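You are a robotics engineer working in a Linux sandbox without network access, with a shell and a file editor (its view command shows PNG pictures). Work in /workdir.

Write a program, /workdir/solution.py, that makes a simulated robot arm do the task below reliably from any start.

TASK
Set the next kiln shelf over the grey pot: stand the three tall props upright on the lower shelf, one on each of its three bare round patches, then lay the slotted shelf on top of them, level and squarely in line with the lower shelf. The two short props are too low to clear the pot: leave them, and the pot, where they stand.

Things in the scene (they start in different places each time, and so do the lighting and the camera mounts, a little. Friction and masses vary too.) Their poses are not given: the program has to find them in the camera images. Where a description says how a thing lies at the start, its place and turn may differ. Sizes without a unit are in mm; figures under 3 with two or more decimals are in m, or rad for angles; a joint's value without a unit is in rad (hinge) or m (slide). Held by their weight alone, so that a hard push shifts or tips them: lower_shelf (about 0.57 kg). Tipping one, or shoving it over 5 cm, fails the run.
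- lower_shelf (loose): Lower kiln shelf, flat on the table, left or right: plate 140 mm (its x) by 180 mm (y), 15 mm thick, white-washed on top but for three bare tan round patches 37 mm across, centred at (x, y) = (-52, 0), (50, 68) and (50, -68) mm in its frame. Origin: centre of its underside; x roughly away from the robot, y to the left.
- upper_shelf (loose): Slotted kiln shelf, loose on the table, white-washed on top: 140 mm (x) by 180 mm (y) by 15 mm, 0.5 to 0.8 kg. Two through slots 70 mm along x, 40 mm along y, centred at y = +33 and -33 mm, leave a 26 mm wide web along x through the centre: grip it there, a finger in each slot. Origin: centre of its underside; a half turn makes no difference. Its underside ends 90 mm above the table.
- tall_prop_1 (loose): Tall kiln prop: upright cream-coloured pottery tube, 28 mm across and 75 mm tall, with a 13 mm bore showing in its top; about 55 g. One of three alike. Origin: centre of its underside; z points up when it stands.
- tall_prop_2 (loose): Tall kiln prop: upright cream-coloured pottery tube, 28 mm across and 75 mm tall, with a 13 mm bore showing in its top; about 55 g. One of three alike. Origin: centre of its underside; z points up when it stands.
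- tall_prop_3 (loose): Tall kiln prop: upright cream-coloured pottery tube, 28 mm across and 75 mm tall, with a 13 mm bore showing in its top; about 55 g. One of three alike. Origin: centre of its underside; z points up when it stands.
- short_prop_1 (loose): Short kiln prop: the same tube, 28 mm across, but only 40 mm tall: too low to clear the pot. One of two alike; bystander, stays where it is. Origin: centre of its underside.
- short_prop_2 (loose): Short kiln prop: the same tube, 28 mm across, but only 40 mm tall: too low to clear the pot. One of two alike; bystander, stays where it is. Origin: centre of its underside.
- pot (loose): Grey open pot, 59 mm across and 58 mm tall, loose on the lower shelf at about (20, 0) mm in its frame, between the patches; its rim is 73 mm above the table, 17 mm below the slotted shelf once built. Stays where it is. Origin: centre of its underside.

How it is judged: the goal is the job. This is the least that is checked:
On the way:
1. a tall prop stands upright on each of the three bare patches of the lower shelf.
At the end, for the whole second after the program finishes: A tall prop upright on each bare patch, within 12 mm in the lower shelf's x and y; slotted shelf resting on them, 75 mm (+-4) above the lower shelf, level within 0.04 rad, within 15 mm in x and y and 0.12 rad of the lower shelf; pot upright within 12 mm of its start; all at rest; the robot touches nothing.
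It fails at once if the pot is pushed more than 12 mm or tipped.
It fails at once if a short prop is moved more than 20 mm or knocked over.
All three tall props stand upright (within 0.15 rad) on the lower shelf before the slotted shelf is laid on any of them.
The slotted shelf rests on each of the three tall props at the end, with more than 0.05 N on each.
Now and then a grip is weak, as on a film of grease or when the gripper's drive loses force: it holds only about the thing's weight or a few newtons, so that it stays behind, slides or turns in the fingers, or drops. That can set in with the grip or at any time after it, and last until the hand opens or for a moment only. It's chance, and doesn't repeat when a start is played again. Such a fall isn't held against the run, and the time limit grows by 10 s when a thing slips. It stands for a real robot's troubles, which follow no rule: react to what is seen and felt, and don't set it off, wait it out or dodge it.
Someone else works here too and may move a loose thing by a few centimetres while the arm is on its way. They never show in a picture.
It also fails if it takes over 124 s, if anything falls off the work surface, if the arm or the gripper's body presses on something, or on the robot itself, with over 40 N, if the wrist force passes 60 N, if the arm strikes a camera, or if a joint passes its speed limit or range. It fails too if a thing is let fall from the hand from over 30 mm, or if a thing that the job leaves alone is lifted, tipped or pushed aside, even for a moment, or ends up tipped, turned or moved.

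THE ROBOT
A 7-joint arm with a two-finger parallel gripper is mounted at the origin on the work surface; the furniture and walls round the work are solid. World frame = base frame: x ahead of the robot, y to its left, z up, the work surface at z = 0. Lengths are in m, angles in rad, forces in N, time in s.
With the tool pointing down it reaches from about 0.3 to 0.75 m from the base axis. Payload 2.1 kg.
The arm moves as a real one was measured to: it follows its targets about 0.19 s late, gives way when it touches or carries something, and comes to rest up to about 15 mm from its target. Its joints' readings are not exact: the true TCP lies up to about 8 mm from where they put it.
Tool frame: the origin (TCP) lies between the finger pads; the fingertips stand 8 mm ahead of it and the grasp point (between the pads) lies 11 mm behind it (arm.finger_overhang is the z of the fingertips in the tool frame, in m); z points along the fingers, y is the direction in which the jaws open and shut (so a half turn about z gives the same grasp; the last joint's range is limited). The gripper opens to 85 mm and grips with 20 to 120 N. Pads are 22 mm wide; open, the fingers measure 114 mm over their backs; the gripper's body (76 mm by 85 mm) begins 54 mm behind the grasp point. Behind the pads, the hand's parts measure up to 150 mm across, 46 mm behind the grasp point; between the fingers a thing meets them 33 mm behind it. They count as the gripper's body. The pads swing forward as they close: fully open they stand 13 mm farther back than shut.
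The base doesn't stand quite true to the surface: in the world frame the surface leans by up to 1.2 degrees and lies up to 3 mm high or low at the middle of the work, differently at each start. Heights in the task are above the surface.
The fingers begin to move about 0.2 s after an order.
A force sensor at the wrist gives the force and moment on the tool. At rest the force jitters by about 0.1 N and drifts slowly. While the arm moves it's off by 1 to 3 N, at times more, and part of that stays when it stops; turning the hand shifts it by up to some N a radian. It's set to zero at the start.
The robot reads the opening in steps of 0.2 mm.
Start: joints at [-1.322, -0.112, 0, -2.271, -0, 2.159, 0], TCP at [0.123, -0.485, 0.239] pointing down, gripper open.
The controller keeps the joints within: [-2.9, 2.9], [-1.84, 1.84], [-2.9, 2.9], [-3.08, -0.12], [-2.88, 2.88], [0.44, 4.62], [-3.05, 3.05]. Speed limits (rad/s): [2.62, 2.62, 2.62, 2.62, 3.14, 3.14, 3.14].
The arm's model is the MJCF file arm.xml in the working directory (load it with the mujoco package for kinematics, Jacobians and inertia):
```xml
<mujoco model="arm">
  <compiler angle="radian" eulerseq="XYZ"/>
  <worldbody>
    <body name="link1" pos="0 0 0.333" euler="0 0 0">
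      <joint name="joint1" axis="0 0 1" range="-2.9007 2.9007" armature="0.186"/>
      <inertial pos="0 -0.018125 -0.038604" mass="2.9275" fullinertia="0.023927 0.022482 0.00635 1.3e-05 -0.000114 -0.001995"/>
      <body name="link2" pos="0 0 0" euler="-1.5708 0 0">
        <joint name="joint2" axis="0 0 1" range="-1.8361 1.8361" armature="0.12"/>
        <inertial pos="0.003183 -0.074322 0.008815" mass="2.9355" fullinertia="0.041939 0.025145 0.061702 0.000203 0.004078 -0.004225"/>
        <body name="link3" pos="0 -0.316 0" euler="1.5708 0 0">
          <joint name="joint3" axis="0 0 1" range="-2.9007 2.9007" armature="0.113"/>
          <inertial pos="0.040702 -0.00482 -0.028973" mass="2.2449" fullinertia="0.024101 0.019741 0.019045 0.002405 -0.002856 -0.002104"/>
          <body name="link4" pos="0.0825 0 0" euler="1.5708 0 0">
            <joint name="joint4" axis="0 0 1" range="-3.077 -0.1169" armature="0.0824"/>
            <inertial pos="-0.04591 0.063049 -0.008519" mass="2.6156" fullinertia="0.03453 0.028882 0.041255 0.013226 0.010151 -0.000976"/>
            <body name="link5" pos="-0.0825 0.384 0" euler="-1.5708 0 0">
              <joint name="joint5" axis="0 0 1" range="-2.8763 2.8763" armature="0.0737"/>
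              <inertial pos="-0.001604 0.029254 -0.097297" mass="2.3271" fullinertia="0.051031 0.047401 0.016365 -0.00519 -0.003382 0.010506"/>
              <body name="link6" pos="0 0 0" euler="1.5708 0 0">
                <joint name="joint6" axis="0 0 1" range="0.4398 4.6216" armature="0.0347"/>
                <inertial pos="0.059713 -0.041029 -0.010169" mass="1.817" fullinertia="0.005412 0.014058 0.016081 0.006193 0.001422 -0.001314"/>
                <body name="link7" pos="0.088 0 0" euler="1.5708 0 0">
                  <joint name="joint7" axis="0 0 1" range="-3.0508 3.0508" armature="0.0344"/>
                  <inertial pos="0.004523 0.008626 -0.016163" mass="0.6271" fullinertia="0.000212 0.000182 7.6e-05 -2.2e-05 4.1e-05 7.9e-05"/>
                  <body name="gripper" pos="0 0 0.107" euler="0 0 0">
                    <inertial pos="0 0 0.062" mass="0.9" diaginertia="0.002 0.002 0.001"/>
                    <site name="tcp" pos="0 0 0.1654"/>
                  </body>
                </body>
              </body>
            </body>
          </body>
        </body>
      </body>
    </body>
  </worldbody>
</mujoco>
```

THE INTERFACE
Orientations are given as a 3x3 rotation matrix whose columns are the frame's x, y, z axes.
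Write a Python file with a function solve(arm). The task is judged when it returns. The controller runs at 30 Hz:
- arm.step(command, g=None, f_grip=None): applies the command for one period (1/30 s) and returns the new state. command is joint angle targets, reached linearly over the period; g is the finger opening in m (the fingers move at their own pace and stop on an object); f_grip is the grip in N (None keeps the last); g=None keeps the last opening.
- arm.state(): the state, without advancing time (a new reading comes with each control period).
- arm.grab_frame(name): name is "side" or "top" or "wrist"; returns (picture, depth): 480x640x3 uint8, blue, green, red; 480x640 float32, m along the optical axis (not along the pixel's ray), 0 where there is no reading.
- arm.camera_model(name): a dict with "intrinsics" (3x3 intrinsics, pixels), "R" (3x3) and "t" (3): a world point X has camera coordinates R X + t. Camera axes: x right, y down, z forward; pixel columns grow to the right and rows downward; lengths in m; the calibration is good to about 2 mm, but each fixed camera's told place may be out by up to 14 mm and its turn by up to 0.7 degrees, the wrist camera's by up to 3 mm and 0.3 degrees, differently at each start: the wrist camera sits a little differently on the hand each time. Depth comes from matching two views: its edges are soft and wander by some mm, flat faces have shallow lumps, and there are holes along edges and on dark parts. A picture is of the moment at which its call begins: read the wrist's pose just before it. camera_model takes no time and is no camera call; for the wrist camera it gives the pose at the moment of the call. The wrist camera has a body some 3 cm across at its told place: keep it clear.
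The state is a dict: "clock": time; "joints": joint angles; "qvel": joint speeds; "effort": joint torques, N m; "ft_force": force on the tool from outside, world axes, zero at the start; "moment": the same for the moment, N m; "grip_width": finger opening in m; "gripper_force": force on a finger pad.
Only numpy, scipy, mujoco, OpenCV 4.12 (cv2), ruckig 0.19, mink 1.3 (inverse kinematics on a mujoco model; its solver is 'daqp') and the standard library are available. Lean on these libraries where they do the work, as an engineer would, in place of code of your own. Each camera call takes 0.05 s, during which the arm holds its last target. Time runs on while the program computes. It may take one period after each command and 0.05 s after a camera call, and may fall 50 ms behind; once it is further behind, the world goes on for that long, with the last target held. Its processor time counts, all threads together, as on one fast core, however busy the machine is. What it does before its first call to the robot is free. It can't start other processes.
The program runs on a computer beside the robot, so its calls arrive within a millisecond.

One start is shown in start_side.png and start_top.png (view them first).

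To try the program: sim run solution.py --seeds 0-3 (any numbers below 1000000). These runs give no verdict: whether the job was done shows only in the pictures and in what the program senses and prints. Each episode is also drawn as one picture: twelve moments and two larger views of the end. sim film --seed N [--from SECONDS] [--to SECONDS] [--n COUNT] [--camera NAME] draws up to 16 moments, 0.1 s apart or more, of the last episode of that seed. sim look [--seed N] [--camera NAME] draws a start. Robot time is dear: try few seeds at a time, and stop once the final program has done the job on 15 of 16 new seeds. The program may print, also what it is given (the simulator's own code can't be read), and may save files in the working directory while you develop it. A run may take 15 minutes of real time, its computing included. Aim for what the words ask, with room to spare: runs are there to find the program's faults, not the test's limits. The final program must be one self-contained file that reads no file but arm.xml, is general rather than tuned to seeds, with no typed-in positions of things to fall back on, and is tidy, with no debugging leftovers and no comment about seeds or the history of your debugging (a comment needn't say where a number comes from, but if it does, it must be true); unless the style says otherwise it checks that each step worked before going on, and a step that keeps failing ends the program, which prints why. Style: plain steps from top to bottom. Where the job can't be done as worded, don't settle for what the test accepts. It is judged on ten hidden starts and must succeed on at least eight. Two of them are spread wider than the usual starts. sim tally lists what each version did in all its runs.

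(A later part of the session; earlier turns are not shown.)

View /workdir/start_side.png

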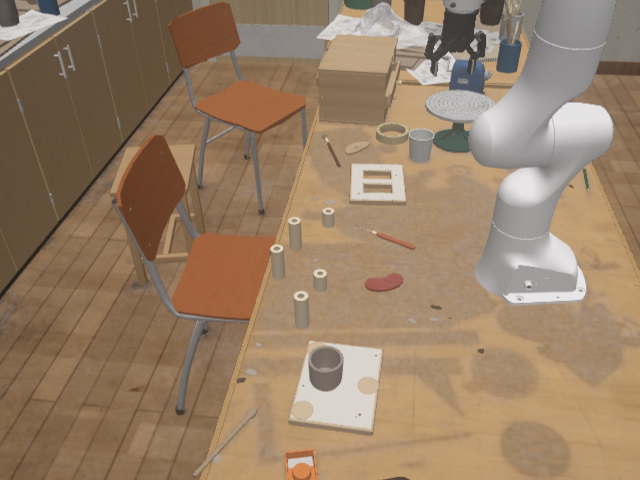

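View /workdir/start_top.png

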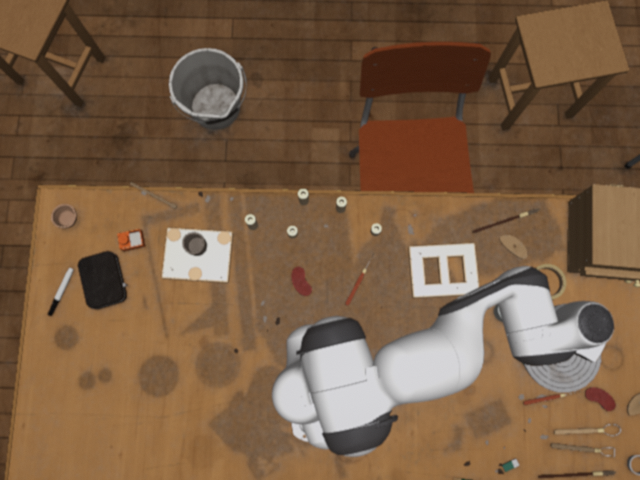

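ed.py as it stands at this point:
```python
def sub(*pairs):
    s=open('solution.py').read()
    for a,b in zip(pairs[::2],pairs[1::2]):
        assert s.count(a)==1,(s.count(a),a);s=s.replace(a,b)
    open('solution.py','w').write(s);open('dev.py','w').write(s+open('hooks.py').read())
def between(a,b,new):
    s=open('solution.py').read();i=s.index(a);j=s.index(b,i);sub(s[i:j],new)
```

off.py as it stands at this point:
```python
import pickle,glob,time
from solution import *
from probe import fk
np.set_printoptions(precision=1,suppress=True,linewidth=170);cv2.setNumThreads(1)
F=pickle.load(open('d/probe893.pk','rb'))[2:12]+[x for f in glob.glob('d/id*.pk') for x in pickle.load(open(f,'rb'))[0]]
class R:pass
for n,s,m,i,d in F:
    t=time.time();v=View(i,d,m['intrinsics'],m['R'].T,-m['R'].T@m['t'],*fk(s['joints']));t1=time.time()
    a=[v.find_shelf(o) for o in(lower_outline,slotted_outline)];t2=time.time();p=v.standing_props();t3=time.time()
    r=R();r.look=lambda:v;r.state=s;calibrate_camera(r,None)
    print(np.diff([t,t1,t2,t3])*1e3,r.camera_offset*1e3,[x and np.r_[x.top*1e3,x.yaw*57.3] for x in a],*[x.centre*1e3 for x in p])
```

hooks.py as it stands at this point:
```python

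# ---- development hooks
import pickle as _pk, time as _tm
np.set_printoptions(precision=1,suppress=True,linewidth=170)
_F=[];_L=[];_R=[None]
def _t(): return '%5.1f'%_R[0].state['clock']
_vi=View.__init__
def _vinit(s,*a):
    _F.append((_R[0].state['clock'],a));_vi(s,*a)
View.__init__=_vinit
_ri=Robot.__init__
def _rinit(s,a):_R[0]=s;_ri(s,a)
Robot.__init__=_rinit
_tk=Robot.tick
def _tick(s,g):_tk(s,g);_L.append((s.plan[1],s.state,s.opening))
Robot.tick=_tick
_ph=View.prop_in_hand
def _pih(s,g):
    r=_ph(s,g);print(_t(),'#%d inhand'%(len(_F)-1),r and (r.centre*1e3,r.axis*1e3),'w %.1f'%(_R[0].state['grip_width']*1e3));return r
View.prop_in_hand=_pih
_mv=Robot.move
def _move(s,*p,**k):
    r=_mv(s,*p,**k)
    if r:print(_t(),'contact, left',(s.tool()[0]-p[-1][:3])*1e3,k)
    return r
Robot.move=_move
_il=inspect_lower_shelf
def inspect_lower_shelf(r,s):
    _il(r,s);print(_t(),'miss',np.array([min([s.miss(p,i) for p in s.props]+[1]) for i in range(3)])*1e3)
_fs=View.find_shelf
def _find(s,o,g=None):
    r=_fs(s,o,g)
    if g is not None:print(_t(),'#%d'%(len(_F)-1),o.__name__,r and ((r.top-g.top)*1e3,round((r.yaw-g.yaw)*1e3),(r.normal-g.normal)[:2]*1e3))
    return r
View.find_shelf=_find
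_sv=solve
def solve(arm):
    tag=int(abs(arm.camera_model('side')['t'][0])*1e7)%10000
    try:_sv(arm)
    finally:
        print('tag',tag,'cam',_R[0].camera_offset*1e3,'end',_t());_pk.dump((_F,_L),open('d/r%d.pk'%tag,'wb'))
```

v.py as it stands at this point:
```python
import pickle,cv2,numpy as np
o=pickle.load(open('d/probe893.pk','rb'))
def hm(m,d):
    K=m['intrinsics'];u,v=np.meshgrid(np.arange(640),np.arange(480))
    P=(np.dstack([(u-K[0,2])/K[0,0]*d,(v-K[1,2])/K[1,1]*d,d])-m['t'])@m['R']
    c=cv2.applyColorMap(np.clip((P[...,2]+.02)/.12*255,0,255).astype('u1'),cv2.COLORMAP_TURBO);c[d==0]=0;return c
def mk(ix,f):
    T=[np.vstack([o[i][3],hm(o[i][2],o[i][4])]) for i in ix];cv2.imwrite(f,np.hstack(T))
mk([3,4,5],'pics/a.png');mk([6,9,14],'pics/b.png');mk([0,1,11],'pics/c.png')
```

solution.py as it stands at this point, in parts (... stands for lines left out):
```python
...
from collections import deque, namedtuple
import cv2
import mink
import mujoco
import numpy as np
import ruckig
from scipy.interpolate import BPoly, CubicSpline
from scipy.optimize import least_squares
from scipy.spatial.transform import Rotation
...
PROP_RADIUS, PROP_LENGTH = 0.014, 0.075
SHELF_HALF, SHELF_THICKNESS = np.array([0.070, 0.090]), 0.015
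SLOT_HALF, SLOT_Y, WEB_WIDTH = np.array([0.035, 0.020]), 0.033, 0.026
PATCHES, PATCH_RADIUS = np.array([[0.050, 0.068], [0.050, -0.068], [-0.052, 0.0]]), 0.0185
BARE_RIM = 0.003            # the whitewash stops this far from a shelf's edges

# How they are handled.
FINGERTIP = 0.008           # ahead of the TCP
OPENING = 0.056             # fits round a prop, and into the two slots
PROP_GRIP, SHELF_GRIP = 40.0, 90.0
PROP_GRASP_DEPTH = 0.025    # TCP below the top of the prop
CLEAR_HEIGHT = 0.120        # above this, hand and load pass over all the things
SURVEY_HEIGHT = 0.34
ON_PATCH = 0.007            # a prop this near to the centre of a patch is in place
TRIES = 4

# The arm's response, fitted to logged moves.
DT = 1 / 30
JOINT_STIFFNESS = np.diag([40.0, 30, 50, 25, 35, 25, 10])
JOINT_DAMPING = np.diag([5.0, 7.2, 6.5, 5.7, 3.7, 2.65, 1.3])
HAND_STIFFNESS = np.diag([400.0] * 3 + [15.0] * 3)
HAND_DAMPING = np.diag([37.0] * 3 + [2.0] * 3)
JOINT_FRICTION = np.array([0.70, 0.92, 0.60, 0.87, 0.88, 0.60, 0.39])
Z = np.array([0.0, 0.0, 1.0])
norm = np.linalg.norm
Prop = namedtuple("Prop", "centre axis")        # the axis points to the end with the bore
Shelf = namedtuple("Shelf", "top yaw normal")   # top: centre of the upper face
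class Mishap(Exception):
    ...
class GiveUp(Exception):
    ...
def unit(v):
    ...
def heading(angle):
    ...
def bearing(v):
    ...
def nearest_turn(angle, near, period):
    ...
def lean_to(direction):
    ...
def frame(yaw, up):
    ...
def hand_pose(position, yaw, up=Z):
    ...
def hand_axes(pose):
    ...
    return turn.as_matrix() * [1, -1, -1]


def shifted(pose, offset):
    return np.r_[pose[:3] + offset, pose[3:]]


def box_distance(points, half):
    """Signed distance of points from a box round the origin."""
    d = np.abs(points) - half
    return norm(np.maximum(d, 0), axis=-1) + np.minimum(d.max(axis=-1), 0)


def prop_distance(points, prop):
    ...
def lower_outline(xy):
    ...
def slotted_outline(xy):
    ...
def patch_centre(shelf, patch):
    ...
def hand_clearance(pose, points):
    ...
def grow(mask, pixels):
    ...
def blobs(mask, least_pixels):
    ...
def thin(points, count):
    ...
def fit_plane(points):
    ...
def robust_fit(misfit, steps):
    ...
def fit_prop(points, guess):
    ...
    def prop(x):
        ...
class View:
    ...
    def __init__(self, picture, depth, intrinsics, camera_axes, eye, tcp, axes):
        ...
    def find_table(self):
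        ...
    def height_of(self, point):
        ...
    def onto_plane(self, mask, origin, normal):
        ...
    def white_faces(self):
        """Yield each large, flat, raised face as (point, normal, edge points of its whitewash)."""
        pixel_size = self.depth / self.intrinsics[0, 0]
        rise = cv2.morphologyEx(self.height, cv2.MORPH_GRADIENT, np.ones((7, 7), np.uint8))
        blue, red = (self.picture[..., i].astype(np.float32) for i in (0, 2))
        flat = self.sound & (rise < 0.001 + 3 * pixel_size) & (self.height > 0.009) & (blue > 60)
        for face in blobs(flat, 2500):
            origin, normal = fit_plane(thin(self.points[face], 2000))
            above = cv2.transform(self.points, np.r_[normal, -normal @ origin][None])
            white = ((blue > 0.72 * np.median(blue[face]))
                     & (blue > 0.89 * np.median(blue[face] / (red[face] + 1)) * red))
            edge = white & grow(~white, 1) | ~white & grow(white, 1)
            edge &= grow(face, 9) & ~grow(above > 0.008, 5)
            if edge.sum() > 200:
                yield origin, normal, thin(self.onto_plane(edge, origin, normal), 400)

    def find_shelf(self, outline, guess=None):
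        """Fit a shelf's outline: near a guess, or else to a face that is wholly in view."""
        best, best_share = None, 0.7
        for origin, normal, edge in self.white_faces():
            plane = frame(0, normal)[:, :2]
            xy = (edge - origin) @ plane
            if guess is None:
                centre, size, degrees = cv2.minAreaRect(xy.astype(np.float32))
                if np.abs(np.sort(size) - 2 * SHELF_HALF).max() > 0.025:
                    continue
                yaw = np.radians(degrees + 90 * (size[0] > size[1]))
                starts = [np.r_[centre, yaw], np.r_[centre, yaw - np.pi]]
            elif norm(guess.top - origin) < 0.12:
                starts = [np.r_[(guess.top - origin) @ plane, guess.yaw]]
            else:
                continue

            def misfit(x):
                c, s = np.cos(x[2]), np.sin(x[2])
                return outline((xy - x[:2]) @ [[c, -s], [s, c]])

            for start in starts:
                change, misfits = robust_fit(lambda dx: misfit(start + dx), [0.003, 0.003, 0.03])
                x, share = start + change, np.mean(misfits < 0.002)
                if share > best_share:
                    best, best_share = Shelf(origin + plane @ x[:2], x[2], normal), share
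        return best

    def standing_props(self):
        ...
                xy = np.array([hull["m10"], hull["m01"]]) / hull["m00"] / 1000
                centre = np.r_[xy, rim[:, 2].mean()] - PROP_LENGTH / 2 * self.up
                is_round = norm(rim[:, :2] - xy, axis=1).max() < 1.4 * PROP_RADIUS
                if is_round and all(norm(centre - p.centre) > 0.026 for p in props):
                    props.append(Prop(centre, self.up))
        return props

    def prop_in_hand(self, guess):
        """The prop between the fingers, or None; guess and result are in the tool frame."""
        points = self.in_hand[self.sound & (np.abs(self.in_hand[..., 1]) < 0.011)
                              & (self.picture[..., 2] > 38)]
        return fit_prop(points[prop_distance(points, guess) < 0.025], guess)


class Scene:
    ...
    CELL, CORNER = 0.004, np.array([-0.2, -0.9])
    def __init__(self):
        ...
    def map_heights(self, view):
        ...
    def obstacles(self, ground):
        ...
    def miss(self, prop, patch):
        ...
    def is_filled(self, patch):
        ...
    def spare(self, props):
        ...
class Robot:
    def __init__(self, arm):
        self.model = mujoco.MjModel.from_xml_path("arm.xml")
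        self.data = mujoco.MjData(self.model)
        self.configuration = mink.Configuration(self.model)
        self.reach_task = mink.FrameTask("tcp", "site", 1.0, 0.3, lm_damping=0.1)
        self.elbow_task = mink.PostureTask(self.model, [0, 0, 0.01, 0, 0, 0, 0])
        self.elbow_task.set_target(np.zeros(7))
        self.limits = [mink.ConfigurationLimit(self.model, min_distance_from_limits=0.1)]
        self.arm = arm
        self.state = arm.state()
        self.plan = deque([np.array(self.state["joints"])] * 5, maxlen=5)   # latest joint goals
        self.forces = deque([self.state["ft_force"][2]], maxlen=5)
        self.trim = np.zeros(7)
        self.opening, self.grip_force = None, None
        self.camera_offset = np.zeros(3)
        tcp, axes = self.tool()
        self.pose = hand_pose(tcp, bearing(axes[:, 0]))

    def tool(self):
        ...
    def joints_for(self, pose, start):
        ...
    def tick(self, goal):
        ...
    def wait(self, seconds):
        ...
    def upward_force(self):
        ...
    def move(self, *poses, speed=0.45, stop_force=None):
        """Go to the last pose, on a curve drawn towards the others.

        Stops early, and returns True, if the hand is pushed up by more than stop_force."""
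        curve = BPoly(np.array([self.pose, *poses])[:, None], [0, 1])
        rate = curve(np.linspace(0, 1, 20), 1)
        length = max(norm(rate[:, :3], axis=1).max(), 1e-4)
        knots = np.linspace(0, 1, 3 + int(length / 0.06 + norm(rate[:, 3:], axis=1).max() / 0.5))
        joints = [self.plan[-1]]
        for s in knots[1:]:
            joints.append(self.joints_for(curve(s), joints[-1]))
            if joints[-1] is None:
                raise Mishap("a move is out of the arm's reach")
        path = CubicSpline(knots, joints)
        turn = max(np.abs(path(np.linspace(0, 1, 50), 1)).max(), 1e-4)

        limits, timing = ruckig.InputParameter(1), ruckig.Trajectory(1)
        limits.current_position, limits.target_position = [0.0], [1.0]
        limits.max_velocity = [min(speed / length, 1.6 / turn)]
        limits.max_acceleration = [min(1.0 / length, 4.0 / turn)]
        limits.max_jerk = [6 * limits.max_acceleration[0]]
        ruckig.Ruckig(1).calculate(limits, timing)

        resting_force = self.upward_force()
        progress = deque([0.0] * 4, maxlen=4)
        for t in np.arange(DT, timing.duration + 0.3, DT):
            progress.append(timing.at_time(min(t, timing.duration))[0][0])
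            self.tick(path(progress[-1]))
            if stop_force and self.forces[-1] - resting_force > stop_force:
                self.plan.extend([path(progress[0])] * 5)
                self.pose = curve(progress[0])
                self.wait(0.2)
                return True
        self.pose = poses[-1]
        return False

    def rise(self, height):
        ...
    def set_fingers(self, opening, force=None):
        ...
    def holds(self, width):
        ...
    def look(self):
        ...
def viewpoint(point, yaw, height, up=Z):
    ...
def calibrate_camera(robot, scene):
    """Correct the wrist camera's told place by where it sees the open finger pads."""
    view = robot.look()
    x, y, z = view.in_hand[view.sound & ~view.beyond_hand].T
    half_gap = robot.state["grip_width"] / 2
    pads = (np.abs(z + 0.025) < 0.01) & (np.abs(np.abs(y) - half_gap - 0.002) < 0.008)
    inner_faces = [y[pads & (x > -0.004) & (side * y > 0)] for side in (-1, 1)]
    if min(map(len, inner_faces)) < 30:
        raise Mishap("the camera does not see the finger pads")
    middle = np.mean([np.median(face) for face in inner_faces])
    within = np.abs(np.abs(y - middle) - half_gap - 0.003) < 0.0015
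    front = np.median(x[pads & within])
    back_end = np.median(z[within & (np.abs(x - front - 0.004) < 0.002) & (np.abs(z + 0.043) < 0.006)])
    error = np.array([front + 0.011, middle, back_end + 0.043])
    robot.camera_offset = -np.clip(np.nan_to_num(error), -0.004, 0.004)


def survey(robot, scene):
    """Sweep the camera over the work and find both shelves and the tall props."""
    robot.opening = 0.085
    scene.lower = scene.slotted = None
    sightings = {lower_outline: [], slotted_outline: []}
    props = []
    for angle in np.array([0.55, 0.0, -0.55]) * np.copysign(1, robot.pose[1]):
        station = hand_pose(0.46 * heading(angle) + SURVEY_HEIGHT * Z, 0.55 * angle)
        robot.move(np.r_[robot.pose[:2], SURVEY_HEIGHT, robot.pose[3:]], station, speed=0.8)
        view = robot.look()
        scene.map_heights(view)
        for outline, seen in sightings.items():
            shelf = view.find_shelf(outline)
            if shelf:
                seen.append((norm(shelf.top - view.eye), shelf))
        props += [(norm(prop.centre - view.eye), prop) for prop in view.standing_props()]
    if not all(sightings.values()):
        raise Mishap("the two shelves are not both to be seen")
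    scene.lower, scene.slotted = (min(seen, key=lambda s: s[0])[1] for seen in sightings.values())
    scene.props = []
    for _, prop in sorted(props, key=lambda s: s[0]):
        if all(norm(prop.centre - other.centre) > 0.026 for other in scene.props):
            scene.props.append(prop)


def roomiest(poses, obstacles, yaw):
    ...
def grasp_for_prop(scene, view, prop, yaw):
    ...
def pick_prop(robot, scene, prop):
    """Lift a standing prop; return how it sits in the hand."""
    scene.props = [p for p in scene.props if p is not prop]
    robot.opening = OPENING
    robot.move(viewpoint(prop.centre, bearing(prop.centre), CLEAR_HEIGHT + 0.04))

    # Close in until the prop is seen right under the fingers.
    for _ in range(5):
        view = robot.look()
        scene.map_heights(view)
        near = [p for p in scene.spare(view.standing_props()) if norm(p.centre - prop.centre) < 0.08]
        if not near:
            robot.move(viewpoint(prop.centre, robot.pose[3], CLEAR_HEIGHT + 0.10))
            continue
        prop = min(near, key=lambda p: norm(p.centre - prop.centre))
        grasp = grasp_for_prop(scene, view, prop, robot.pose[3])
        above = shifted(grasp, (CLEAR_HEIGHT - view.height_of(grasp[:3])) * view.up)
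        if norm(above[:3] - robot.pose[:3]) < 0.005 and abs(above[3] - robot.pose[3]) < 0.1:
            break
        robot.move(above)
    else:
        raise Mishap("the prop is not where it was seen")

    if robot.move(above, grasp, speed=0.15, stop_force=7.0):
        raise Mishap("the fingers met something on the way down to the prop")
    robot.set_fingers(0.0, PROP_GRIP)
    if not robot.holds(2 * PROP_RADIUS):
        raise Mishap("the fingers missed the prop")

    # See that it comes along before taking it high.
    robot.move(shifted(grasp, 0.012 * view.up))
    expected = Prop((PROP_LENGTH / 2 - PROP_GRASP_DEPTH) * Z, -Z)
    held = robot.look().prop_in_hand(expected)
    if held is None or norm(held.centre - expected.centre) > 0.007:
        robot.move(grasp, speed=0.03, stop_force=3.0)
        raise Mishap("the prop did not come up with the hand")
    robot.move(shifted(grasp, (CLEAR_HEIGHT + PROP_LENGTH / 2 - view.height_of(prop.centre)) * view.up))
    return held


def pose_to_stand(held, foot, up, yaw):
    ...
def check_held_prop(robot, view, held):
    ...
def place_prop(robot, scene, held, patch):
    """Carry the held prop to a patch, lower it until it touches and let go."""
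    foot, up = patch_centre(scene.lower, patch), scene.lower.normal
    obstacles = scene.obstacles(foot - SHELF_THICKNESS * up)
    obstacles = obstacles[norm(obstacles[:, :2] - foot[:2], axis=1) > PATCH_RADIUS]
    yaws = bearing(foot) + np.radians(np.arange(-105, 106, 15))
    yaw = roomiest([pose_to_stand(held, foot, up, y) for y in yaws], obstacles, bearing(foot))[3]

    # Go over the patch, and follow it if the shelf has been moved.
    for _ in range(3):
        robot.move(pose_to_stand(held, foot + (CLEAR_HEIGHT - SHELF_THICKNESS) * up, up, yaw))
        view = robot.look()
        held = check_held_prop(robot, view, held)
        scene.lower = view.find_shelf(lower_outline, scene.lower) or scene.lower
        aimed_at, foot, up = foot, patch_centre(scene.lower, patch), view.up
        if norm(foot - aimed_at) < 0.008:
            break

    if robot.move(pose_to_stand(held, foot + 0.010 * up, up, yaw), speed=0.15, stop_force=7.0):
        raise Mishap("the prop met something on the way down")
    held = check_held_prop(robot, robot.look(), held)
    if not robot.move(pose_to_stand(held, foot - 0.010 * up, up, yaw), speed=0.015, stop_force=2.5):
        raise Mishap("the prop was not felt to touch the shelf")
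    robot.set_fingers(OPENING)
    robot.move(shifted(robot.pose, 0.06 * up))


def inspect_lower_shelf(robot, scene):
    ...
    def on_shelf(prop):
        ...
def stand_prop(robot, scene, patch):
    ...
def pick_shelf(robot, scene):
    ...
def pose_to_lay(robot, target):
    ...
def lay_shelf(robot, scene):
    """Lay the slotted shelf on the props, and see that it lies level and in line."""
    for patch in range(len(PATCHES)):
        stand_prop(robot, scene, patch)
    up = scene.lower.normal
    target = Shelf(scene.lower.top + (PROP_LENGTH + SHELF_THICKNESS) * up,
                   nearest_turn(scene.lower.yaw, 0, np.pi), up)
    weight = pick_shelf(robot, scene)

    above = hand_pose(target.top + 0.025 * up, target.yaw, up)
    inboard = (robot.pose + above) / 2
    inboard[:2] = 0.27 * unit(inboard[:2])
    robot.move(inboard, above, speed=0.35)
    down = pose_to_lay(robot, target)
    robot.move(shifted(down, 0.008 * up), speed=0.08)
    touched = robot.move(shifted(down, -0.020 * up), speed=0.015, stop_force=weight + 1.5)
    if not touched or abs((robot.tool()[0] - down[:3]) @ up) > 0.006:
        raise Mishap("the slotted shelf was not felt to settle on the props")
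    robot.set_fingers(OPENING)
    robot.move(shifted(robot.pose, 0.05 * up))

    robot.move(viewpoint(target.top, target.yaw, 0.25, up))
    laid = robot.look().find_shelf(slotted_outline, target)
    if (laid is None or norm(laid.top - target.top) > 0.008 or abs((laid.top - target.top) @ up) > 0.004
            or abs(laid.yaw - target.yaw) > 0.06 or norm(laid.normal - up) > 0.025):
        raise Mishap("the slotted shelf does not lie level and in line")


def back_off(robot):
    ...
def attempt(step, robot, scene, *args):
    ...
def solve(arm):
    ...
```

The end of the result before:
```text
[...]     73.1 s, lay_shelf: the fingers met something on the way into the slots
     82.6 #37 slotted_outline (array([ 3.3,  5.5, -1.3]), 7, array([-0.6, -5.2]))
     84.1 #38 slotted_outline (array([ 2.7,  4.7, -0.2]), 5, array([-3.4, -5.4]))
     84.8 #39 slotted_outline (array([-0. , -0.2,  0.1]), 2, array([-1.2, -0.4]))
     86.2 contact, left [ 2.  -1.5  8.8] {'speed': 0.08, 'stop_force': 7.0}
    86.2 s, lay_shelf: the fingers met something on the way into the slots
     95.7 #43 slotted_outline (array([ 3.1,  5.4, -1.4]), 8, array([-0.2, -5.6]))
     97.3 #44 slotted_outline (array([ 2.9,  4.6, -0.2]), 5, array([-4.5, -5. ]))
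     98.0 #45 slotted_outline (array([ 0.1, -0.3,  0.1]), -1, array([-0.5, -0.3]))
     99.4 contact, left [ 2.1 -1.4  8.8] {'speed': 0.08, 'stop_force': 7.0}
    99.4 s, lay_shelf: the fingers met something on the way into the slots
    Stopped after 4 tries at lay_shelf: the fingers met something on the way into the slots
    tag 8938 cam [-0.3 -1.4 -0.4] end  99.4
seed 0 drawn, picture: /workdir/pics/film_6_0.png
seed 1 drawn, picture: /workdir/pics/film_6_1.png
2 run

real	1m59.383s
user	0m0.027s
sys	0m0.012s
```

```bash
cd /workdir; ls -la d; rm d/r*.pk; sim film --seed 1 --from 58.5 --to 60.2 --n 6 --camera wrist; ls -t pics | head -3
```

View /workdir/pics/film_6_1.png

```text
total 188768
drwxr-xr-x 2 agent agent     4096 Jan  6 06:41 .
drwxr-xr-x 4 agent agent     4096 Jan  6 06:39 ..
-rw-r--r-- 1 agent agent  8921689 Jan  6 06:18 id140.pk
-rw-r--r-- 1 agent agent  8933221 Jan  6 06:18 id302.pk
-rw-r--r-- 1 agent agent  8942239 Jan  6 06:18 id492.pk
-rw-r--r-- 1 agent agent 32268048 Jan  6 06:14 probe893.pk
-rw-r--r-- 1 agent agent 67108864 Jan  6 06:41 r7595.pk
-rw-r--r-- 1 agent agent 67108864 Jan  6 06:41 r8938.pk
picture: /workdir/pics/part_0_1.png
part_0_1.png
film_6_1.png
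film_6_0.png
```

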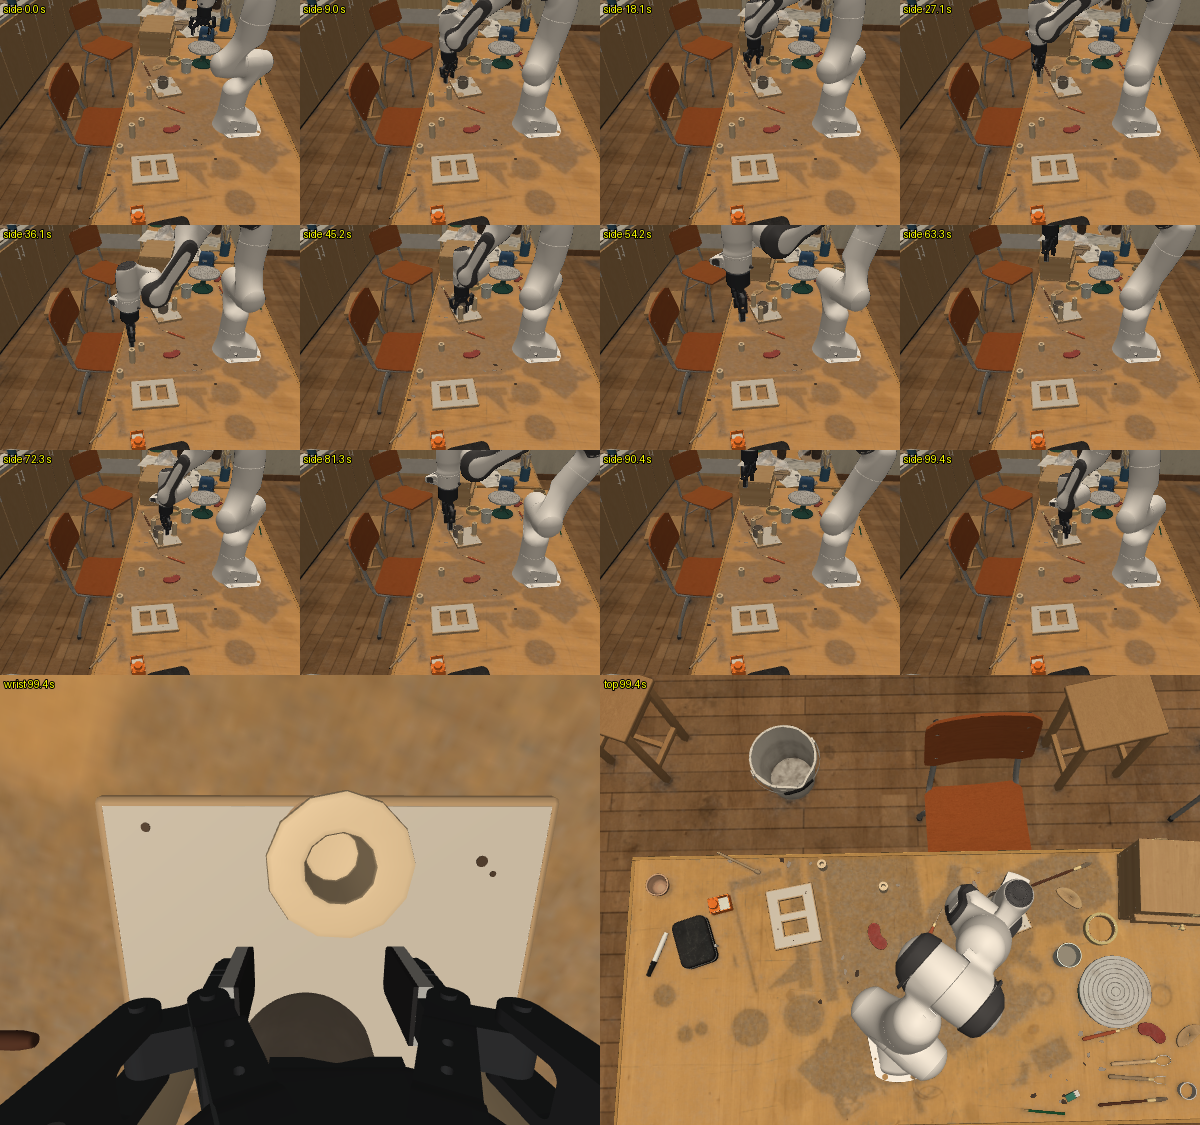

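```bash
cd /workdir; df -h . | tail -1; python3 - <<'E'
from ed import *
h=open('hooks.py').read()
h=h.replace("_pk.dump((_F,_L),open('d/r%d.pk'%tag,'wb'))","_pk.dump(_L,open('d/L%d.pk'%tag,'wb'))\n        for i,f in enumerate(_F):_pk.dump(f,open('d/r%d_%d.pk'%(tag,i),'wb'))").replace("def _pih(s,g):\n    r=_ph(s,g)","def _pih(s,*g):\n    r=_ph(s,*g)")
open('hooks.py','w').write(h)
sub('''as (point, normal, edge points of its whitewash)."""''','''as a point, a normal, its white points and their edge."""''',
"yield origin, normal, thin(self.onto_plane(edge, origin, normal), 400)","yield origin, normal, *(thin(self.onto_plane(mask, origin, normal), 400)\n                                        for mask in (face & white, edge))",
"for origin, normal, edge in self.white_faces():","for origin, normal, white, edge in self.white_faces():",
'''            def misfit(x):
                c, s = np.cos(x[2]), np.sin(x[2])
                return outline((xy - x[:2]) @ [[c, -s], [s, c]])''','''            def misfit(x, points):
                c, s = np.cos(x[2]), np.sin(x[2])
                return outline(((points - origin) @ plane - x[:2]) @ [[c, -s], [s, c]])''',
"            xy = (edge - origin) @ plane\n","",
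"cv2.minAreaRect(xy.astype(np.float32))","cv2.minAreaRect(((edge - origin) @ plane).astype(np.float32))",
'''                yaw = np.radians(degrees + 90 * (size[0] > size[1]))
                starts = [np.r_[centre, yaw], np.r_[centre, yaw - np.pi]]''','''                start = np.r_[centre, nearest_turn(np.radians(degrees + 90 * (size[0] > size[1])), 0, np.pi)]''',
"starts = [np.r_[(guess.top - origin) @ plane, guess.yaw]]","start = np.r_[(guess.top - origin) @ plane, guess.yaw]",
"min_distance_from_limits=0.1","min_distance_from_limits=0.05",
'''        curve = BPoly(np.array([self.pose, *poses])[:, None], [0, 1])
        rate = curve(np.linspace(0, 1, 20), 1)
''','''        curve = curve_round_base([self.pose, *poses])
        rate = np.diff([curve(s) for s in np.linspace(0, 1, 21)], axis=0) * 20
''',
"def box_distance(",'''def curve_round_base(poses):
    """Bezier curve over poses, taken in radius and bearing so that it keeps away from the base."""
    polar = BPoly([[np.r_[norm(pose[:2]), bearing(pose), pose[2:]]] for pose in poses], [0, 1])

    def pose_at(s):
        radius, angle, *rest = polar(s)
        return np.r_[radius * heading(angle)[:2], rest]

    return pose_at


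def box_distance(''',
"inboard[:2] = 0.27 * unit(inboard[:2])","inboard[:2] = 2 * INNER_RADIUS * unit(inboard[:2]) - unit(inboard[:2]) * (norm(robot.pose[:2]) + norm(above[:2])) / 2",
"SURVEY_HEIGHT = 0.34\n","SURVEY_HEIGHT = 0.34\nINNER_RADIUS = 0.34         # the slotted shelf is carried this near the base, inside the short props\n",
"def prop_in_hand(self, guess):","def prop_in_hand(self, guess, opening=2 * PROP_RADIUS):",
"(np.abs(self.in_hand[..., 1]) < 0.011)","(np.abs(self.in_hand[..., 1]) < opening / 2 - 0.003)",
'''    robot.set_fingers(0.0, PROP_GRIP)
''','''    expected = Prop((PROP_LENGTH / 2 - PROP_GRASP_DEPTH) * Z, -Z)
    between = robot.look().prop_in_hand(expected, OPENING)
    if between is None or norm(between.centre - expected.centre) > 0.015:
        raise Mishap("the prop is not between the fingers")
    grasp = shifted(grasp, hand_axes(grasp) @ (between.centre * [1, 1, 0]))
    if norm(between.centre[:2]) > 0.0015:
        robot.move(grasp)
    robot.set_fingers(0.0, PROP_GRIP)
''',
'''    expected = Prop((PROP_LENGTH / 2 - PROP_GRASP_DEPTH) * Z, -Z)
    held =''','''    held =''',
"if norm(foot - aimed_at) < 0.008:","if norm(foot - aimed_at) < 0.012:",
'''    held = check_held_prop(robot, robot.look(), held)
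    if not robot.move(pose_to_stand(held, foot - 0.010 * up, up, yaw), speed=0.015, stop_force=2.5):''',
'''    view = robot.look()
    held = check_held_prop(robot, view, held)
    foot = patch_centre(view.find_shelf(lower_outline, scene.lower) or scene.lower, patch)
    if norm(foot - patch_centre(scene.lower, patch)) > 0.012:
        raise Mishap("the lower shelf has moved")
    robot.move(pose_to_stand(held, foot + 0.005 * up, up, yaw))
    if not robot.move(pose_to_stand(held, foot - 0.010 * up, up, yaw), speed=0.015, stop_force=2.5):''',
"foot + 0.010 * up, up, yaw), speed=0.15","foot + 0.015 * up, up, yaw), speed=0.15")
E
time sim run dev.py --seeds 0-3
```

```text
/dev/vda        252G  2.0G   80G   3% /
seed 0: stopped at 2.23 s: the program stopped with an error, or used up its computing time (2.23 s)
  peaks (forces smoothed over 0.04 s; joint_speed as a share of its limit): {'wrist_N': 1.53, 'joint_speed': 0.38}
  printed:
    Traceback (most recent call last):
      File "/workdir/dev.py", line 814, in solve
        try:_sv(arm)
            ~~~^^^^^
      File "/workdir/dev.py", line 765, in solve
        attempt(survey, robot, scene)
        ~~~~~~~^^^^^^^^^^^^^^^^^^^^^^
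      File "/workdir/dev.py", line 752, in attempt
        return step(robot, scene, *args)
      File "/workdir/dev.py", line 506, in survey
        shelf = view.find_shelf(outline)
      File "/workdir/dev.py", line 807, in _find
        r=_fs(s,o,g)
      File "/workdir/dev.py", line 275, in find_shelf
        for start in starts:
                     ^^^^^^
    NameError: name 'starts' is not defined. Did you mean: 'start'?
    tag 7595 cam [-0.5  1.5 -0.2] end   2.2
seed 1: stopped at 2.23 s: the program stopped with an error, or used up its computing time (2.23 s)
  peaks (forces smoothed over 0.04 s; joint_speed as a share of its limit): {'wrist_N': 1.5, 'joint_speed': 0.38}
  printed:
    Traceback (most recent call last):
      File "/workdir/dev.py", line 814, in solve
        try:_sv(arm)
            ~~~^^^^^
      File "/workdir/dev.py", line 765, in solve
        attempt(survey, robot, scene)
        ~~~~~~~^^^^^^^^^^^^^^^^^^^^^^
      File "/workdir/dev.py", line 752, in attempt
        return step(robot, scene, *args)
      File "/workdir/dev.py", line 506, in survey
        shelf = view.find_shelf(outline)
      File "/workdir/dev.py", line 807, in _find
        r=_fs(s,o,g)
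      File "/workdir/dev.py", line 275, in find_shelf
        for start in starts:
                     ^^^^^^
    NameError: name 'starts' is not defined. Did you mean: 'start'?
    tag 8938 cam [-0.3 -1.4 -0.4] end   2.2
seed 2: stopped at 2.23 s: the program stopped with an error, or used up its computing time (2.23 s)
  peaks (forces smoothed over 0.04 s; joint_speed as a share of its limit): {'wrist_N': 1.55, 'joint_speed': 0.38}
  printed:
    Traceback (most recent call last):
      File "/workdir/dev.py", line 814, in solve
        try:_sv(arm)
            ~~~^^^^^
      File "/workdir/dev.py", line 765, in solve
        attempt(survey, robot, scene)
        ~~~~~~~^^^^^^^^^^^^^^^^^^^^^^
      File "/workdir/dev.py", line 752, in attempt
        return step(robot, scene, *args)
      File "/workdir/dev.py", line 506, in survey
        shelf = view.find_shelf(outline)
      File "/workdir/dev.py", line 807, in _find
        r=_fs(s,o,g)
      File "/workdir/dev.py", line 275, in find_shelf
        for start in starts:
                     ^^^^^^
    NameError: name 'starts' is not defined. Did you mean: 'start'?
    tag 1307 cam [-1.1  0.8 -0.9] end   2.2
seed 3: stopped at 2.23 s: the program stopped with an error, or used up its computing time (2.23 s)
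  peaks (forces smoothed over 0.04 s; joint_speed as a share of its limit): {'wrist_N': 1.56, 'joint_speed': 0.38}
  printed:
    Traceback (most recent call last):
      File "/workdir/dev.py", line 814, in solve
        try:_sv(arm)
            ~~~^^^^^
      File "/workdir/dev.py", line 765, in solve
        attempt(survey, robot, scene)
        ~~~~~~~^^^^^^^^^^^^^^^^^^^^^^
      File "/workdir/dev.py", line 752, in attempt
        return step(robot, scene, *args)
      File "/workdir/dev.py", line 506, in survey
        shelf = view.find_shelf(outline)
      File "/workdir/dev.py", line 807, in _find
        r=_fs(s,o,g)
      File "/workdir/dev.py", line 275, in find_shelf
        for start in starts:
                     ^^^^^^
    NameError: name 'starts' is not defined. Did you mean: 'start'?
    tag 1407 cam [1.5 0.7 0.8] end   2.2
seed 0 drawn, picture: /workdir/pics/film_10_0.png
seed 1 drawn, picture: /workdir/pics/film_10_1.png
seed 2 drawn, picture: /workdir/pics/film_10_2.png
seed 3 drawn, picture: /workdir/pics/film_10_3.png
4 run

real	0m7.916s
user	0m0.022s
sys	0m0.012s
```

```bash
cd /workdir; grep -q "for start in starts" solution.py && python3 - <<'E'
from ed import *
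between("            for start in starts:","        return best\n",'''            change, misfits = robust_fit(lambda dx: misfit(start + dx, edge), [0.003, 0.003, 0.03])
            x, share = start + change, np.mean(misfits < 0.002)
            if share > best_share and np.mean(misfit(x, white) > 0.002) < 0.03:
                best, best_share = Shelf(origin + plane @ x[:2], x[2], normal), share
''')
E
python3 off.py | cut -c1-130 && grep -c "for start in starts" dev.py
```

```text
[39.1 58.   4.1] [-0.2 -1.4 -0.5] [None, None]
[21.5 24.   3.7] [-0.3 -1.5 -0.5] [array([ 304.7, -297.8,   17.2,   20.1]), None] [ 387.5 -194.9   34.9] [ 472.4 -129.9   31.2]
[15.1 21.6  3.7] [-0.4 -1.4 -0.5] [None, None] [ 390.1 -189.4   40.4] [442.6 105.7  33. ] [ 475.5 -123.9   37.9]
[10.  22.3  2.3] [-0.3 -1.5 -0.5] [None, array([336.2, 296.1,  13.7, -80.5])] [442.5 111.8  38.6]
[11.1 25.3  2.3] [-0.3 -1.5 -0.5] [None, array([333.2, 298.9,  13.9, -80.2])] [440.3 116.3  38.6]
[11.1 25.1  1.6] [-0.4 -1.4 -0.6] [None, array([334.5, 300.9,  13.9, -80.2])]
[11.8 25.2  1.5] [-0.3 -1.4 -0.6] [None, array([331. , 299.9,  14.1, -80.3])]
[11.   4.6  3.5] [-0.3 -1.3 -0.5] [None, None] [442.1 109.2  33.5] [ 475.5 -119.4   37.8]
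[12.1  5.1  3.3] [-0.4 -1.4 -0.5] [None, None] [ 478.5 -118.4   37.6]
[12.9 34.4  3.7] [-0.4 -1.5 -0.4] [array([ 306.1, -294.6,   17.1,   20.5]), None] [ 388.5 -191.8   35.4]
[11.1 22.2  4.3] [1.5 0.7 0.8] [array([ 366.9, -275.3,   15.3,    7.1]), None] [430.8 -55.5  33.1] [479.9  42.7  31.4]
[11.5 47.4  4.6] [1.4 0.6 0.9] [array([ 369. , -273.9,   20.8,    7.1]), array([344.7, 311.2,   7.9, -48.1])] [419.2  87.4  35.7] 
[11.5 23.2  3.9] [1.4 0.7 0.8] [None, array([345.5, 314.6,  14.1, -48.1])] [432.2 -45.9  44. ] [419.8  93.7  41.5] [482.1  52.7  4
[12.5 26.4  2.6] [1.4 0.7 0.9] [None, array([339.8, 320.7,  13.2, -48. ])] [404.5 123.9  39.8]
[11.8 24.2  3.8] [ 1.5  0.6 -3.2] [None, array([ 378.8, -299.7,   17.1,  -79.5])] [433.6 -47.1  30.7] [ 471.1 -103.5   31.7]
[11.6 43.6  4.3] [ 1.4  0.5 -3.3] [array([378.8, 238.3,   7.6, -10.2]), array([ 381. , -300. ,   22.4,  -79.5])] [435.5 -45.2  36.
[13.  25.4  4.4] [ 1.5  0.6 -3.4] [array([380.3, 240.6,  13.5,  -9.9]), None] [437.  -40.2  41.6] [484.8 163.   37. ]
[11.8 34.4  3.8] [ 1.3  0.5 -3.4] [array([375.1, 246.6,  13.5,  -9.6]), None] [481.3 171.6  37.6]
[12.6 24.3  5.1] [ 3.   1.2 -2.2] [array([ 421.3, -282.9,    8.4,   -3.2]), None] [441.7 -25.6  28.3] [474.9 -96.   28.3]
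[10.8 40.   4.7] [ 2.9  1.2 -2.1] [array([ 422. , -283.3,   13.9,   -3.2]), array([398.2, 250.2,  10.5,  -2.7])] [437.3 103.6  32.
[11.3 23.1  3.8] [ 2.9  1.1 -2.2] [None, array([398.2, 251.5,  16.3,  -2.6])] [442.1 -19.6  38.8] [437.2 107.2  38.6]
[15.9 28.1  2.5] [ 3.   1.3 -2. ] [None, array([393.6, 258.7,  16.3,  -2. ])] [434.2 116.2  38.6]
0
```

```bash
cd /workdir; time sim run dev.py --seeds 0-3
```

```text
seed 0: ran (46.55 s)
  peaks (forces smoothed over 0.04 s; joint_speed as a share of its limit): {'wrist_N': 1.59, 'joint_speed': 0.38}
  printed:
     10.0 #6 inhand None w 55.9
    10.0 s, stand_prop: the prop is not between the fingers
     21.7 #12 inhand None w 55.9
    21.7 s, stand_prop: the prop is not between the fingers
     33.5 #18 inhand None w 55.9
    33.5 s, stand_prop: the prop is not between the fingers
     45.2 #24 inhand None w 55.9
    45.2 s, stand_prop: the prop is not between the fingers
    Stopped after 4 tries at stand_prop: the prop is not between the fingers
    tag 7595 cam [-0.5  1.5 -0.2] end  45.2
seed 1: ran (47.35 s)
  peaks (forces smoothed over 0.04 s; joint_speed as a share of its limit): {'wrist_N': 1.61, 'joint_speed': 0.38}
  printed:
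     10.7 #6 inhand None w 55.9
    10.7 s, stand_prop: the prop is not between the fingers
     22.5 #12 inhand None w 55.9
    22.5 s, stand_prop: the prop is not between the fingers
     34.2 #18 inhand None w 55.9
    34.2 s, stand_prop: the prop is not between the fingers
     46.0 #24 inhand None w 55.9
    46.0 s, stand_prop: the prop is not between the fingers
    Stopped after 4 tries at stand_prop: the prop is not between the fingers
    tag 8938 cam [-0.3 -1.4 -0.4] end  46.0
seed 2: ran (46.08 s)
  peaks (forces smoothed over 0.04 s; joint_speed as a share of its limit): {'wrist_N': 1.74, 'joint_speed': 0.38}; upsets: ['tall_prop_1 was moved 19 mm at 7.0 s']
  printed:
     10.1 #6 inhand None w 55.9
    10.1 s, stand_prop: the prop is not between the fingers
     21.7 #12 inhand None w 55.9
    21.7 s, stand_prop: the prop is not between the fingers
     33.2 #18 inhand None w 55.9
    33.2 s, stand_prop: the prop is not between the fingers
     44.7 #24 inhand None w 55.9
    44.7 s, stand_prop: the prop is not between the fingers
    Stopped after 4 tries at stand_prop: the prop is not between the fingers
    tag 1307 cam [-1.1  0.8 -0.9] end  44.7
seed 3: ran (48.87 s, 0.05 s of it while the program computed)
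  peaks (forces smoothed over 0.04 s; joint_speed as a share of its limit): {'wrist_N': 1.58, 'joint_speed': 0.48}; upsets: ['tall_prop_1 was moved 25 mm at 6.8 s']
  printed:
     10.8 #6 inhand None w 55.9
    10.8 s, stand_prop: the prop is not between the fingers
     23.1 #12 inhand None w 55.9
    23.1 s, stand_prop: the prop is not between the fingers
     35.3 #18 inhand None w 55.9
    35.3 s, stand_prop: the prop is not between the fingers
     47.5 #24 inhand None w 55.9
    47.5 s, stand_prop: the prop is not between the fingers
    Stopped after 4 tries at stand_prop: the prop is not between the fingers
    tag 1407 cam [1.5 0.7 0.8] end  47.5
seed 0 drawn, picture: /workdir/pics/film_14_0.png
seed 1 drawn, picture: /workdir/pics/film_14_1.png
seed 2 drawn, picture: /workdir/pics/film_14_2.png
seed 3 drawn, picture: /workdir/pics/film_14_3.png
4 run

real	0m51.675s
user	0m0.035s
sys	0m0.003s
```

```bash
cd /workdir; python3 - <<'E'
from ed import *
sub("& (self.picture[..., 2] > 38)]","& (self.picture[..., 2] > 38) & (self.height > SHELF_THICKNESS + 0.004)]")
from solution import *
import pickle
np.set_printoptions(precision=1,suppress=True)
T=[]
for t in (7595,8938,1307,1407):
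  for k in (6,12):
    v=View(*pickle.load(open(f'd/r{t}_{k}.pk','rb'))[1]);g=Prop(.0125*Z,-Z);r=v.prop_in_hand(g,OPENING);print(r and (r.centre*1e3,r.axis*1e3),v.picture[300,345],v.picture[400,220])
  m=v.sound&(abs(v.in_hand[...,1])<.025)&(v.picture[...,2]>38)&(v.height>.019)&(prop_distance(v.in_hand.reshape(-1,3),g)<.025).reshape(480,640)
  i=v.picture.copy();i[m,1]=255;T.append(np.vstack([v.picture,i]))
cv2.imwrite('pics/a.png',np.hstack(T[:3]))
E
```

View /workdir/pics/a.png

```text
(array([ 2. , -2.3, 12.8]), array([   -2.1,     1.7, -1000. ])) [68 81 88] [23 22 21]
(array([ 2.1, -1.8, 12.8]), array([    2.2,    -5.9, -1000. ])) [69 81 89] [23 20 19]
(array([ 0.9, -2.4, 12.8]), array([    4. ,     2.6, -1000. ])) [63 79 91] [13 13 11]
(array([ 1.2, -2.4, 12.9]), array([    8.2,     2.2, -1000. ])) [64 80 92] [16 15 15]
(array([ 2.2, -2.9, 13.2]), array([    2.7,     4.4, -1000. ])) [64 76 85] [19 18 16]
(array([ 1.7, -2.4, 13.2]), array([    5.2,     1.1, -1000. ])) [65 76 85] [22 22 22]
(array([-0.2, -2. , 13.1]), array([    2.1,     3.6, -1000. ])) [74 90 98] [26 27 25]
(array([ 0.1, -1.8, 13.1]), array([    9.5,     2.9, -1000. ])) [ 75  91 100] [26 26 24]
```

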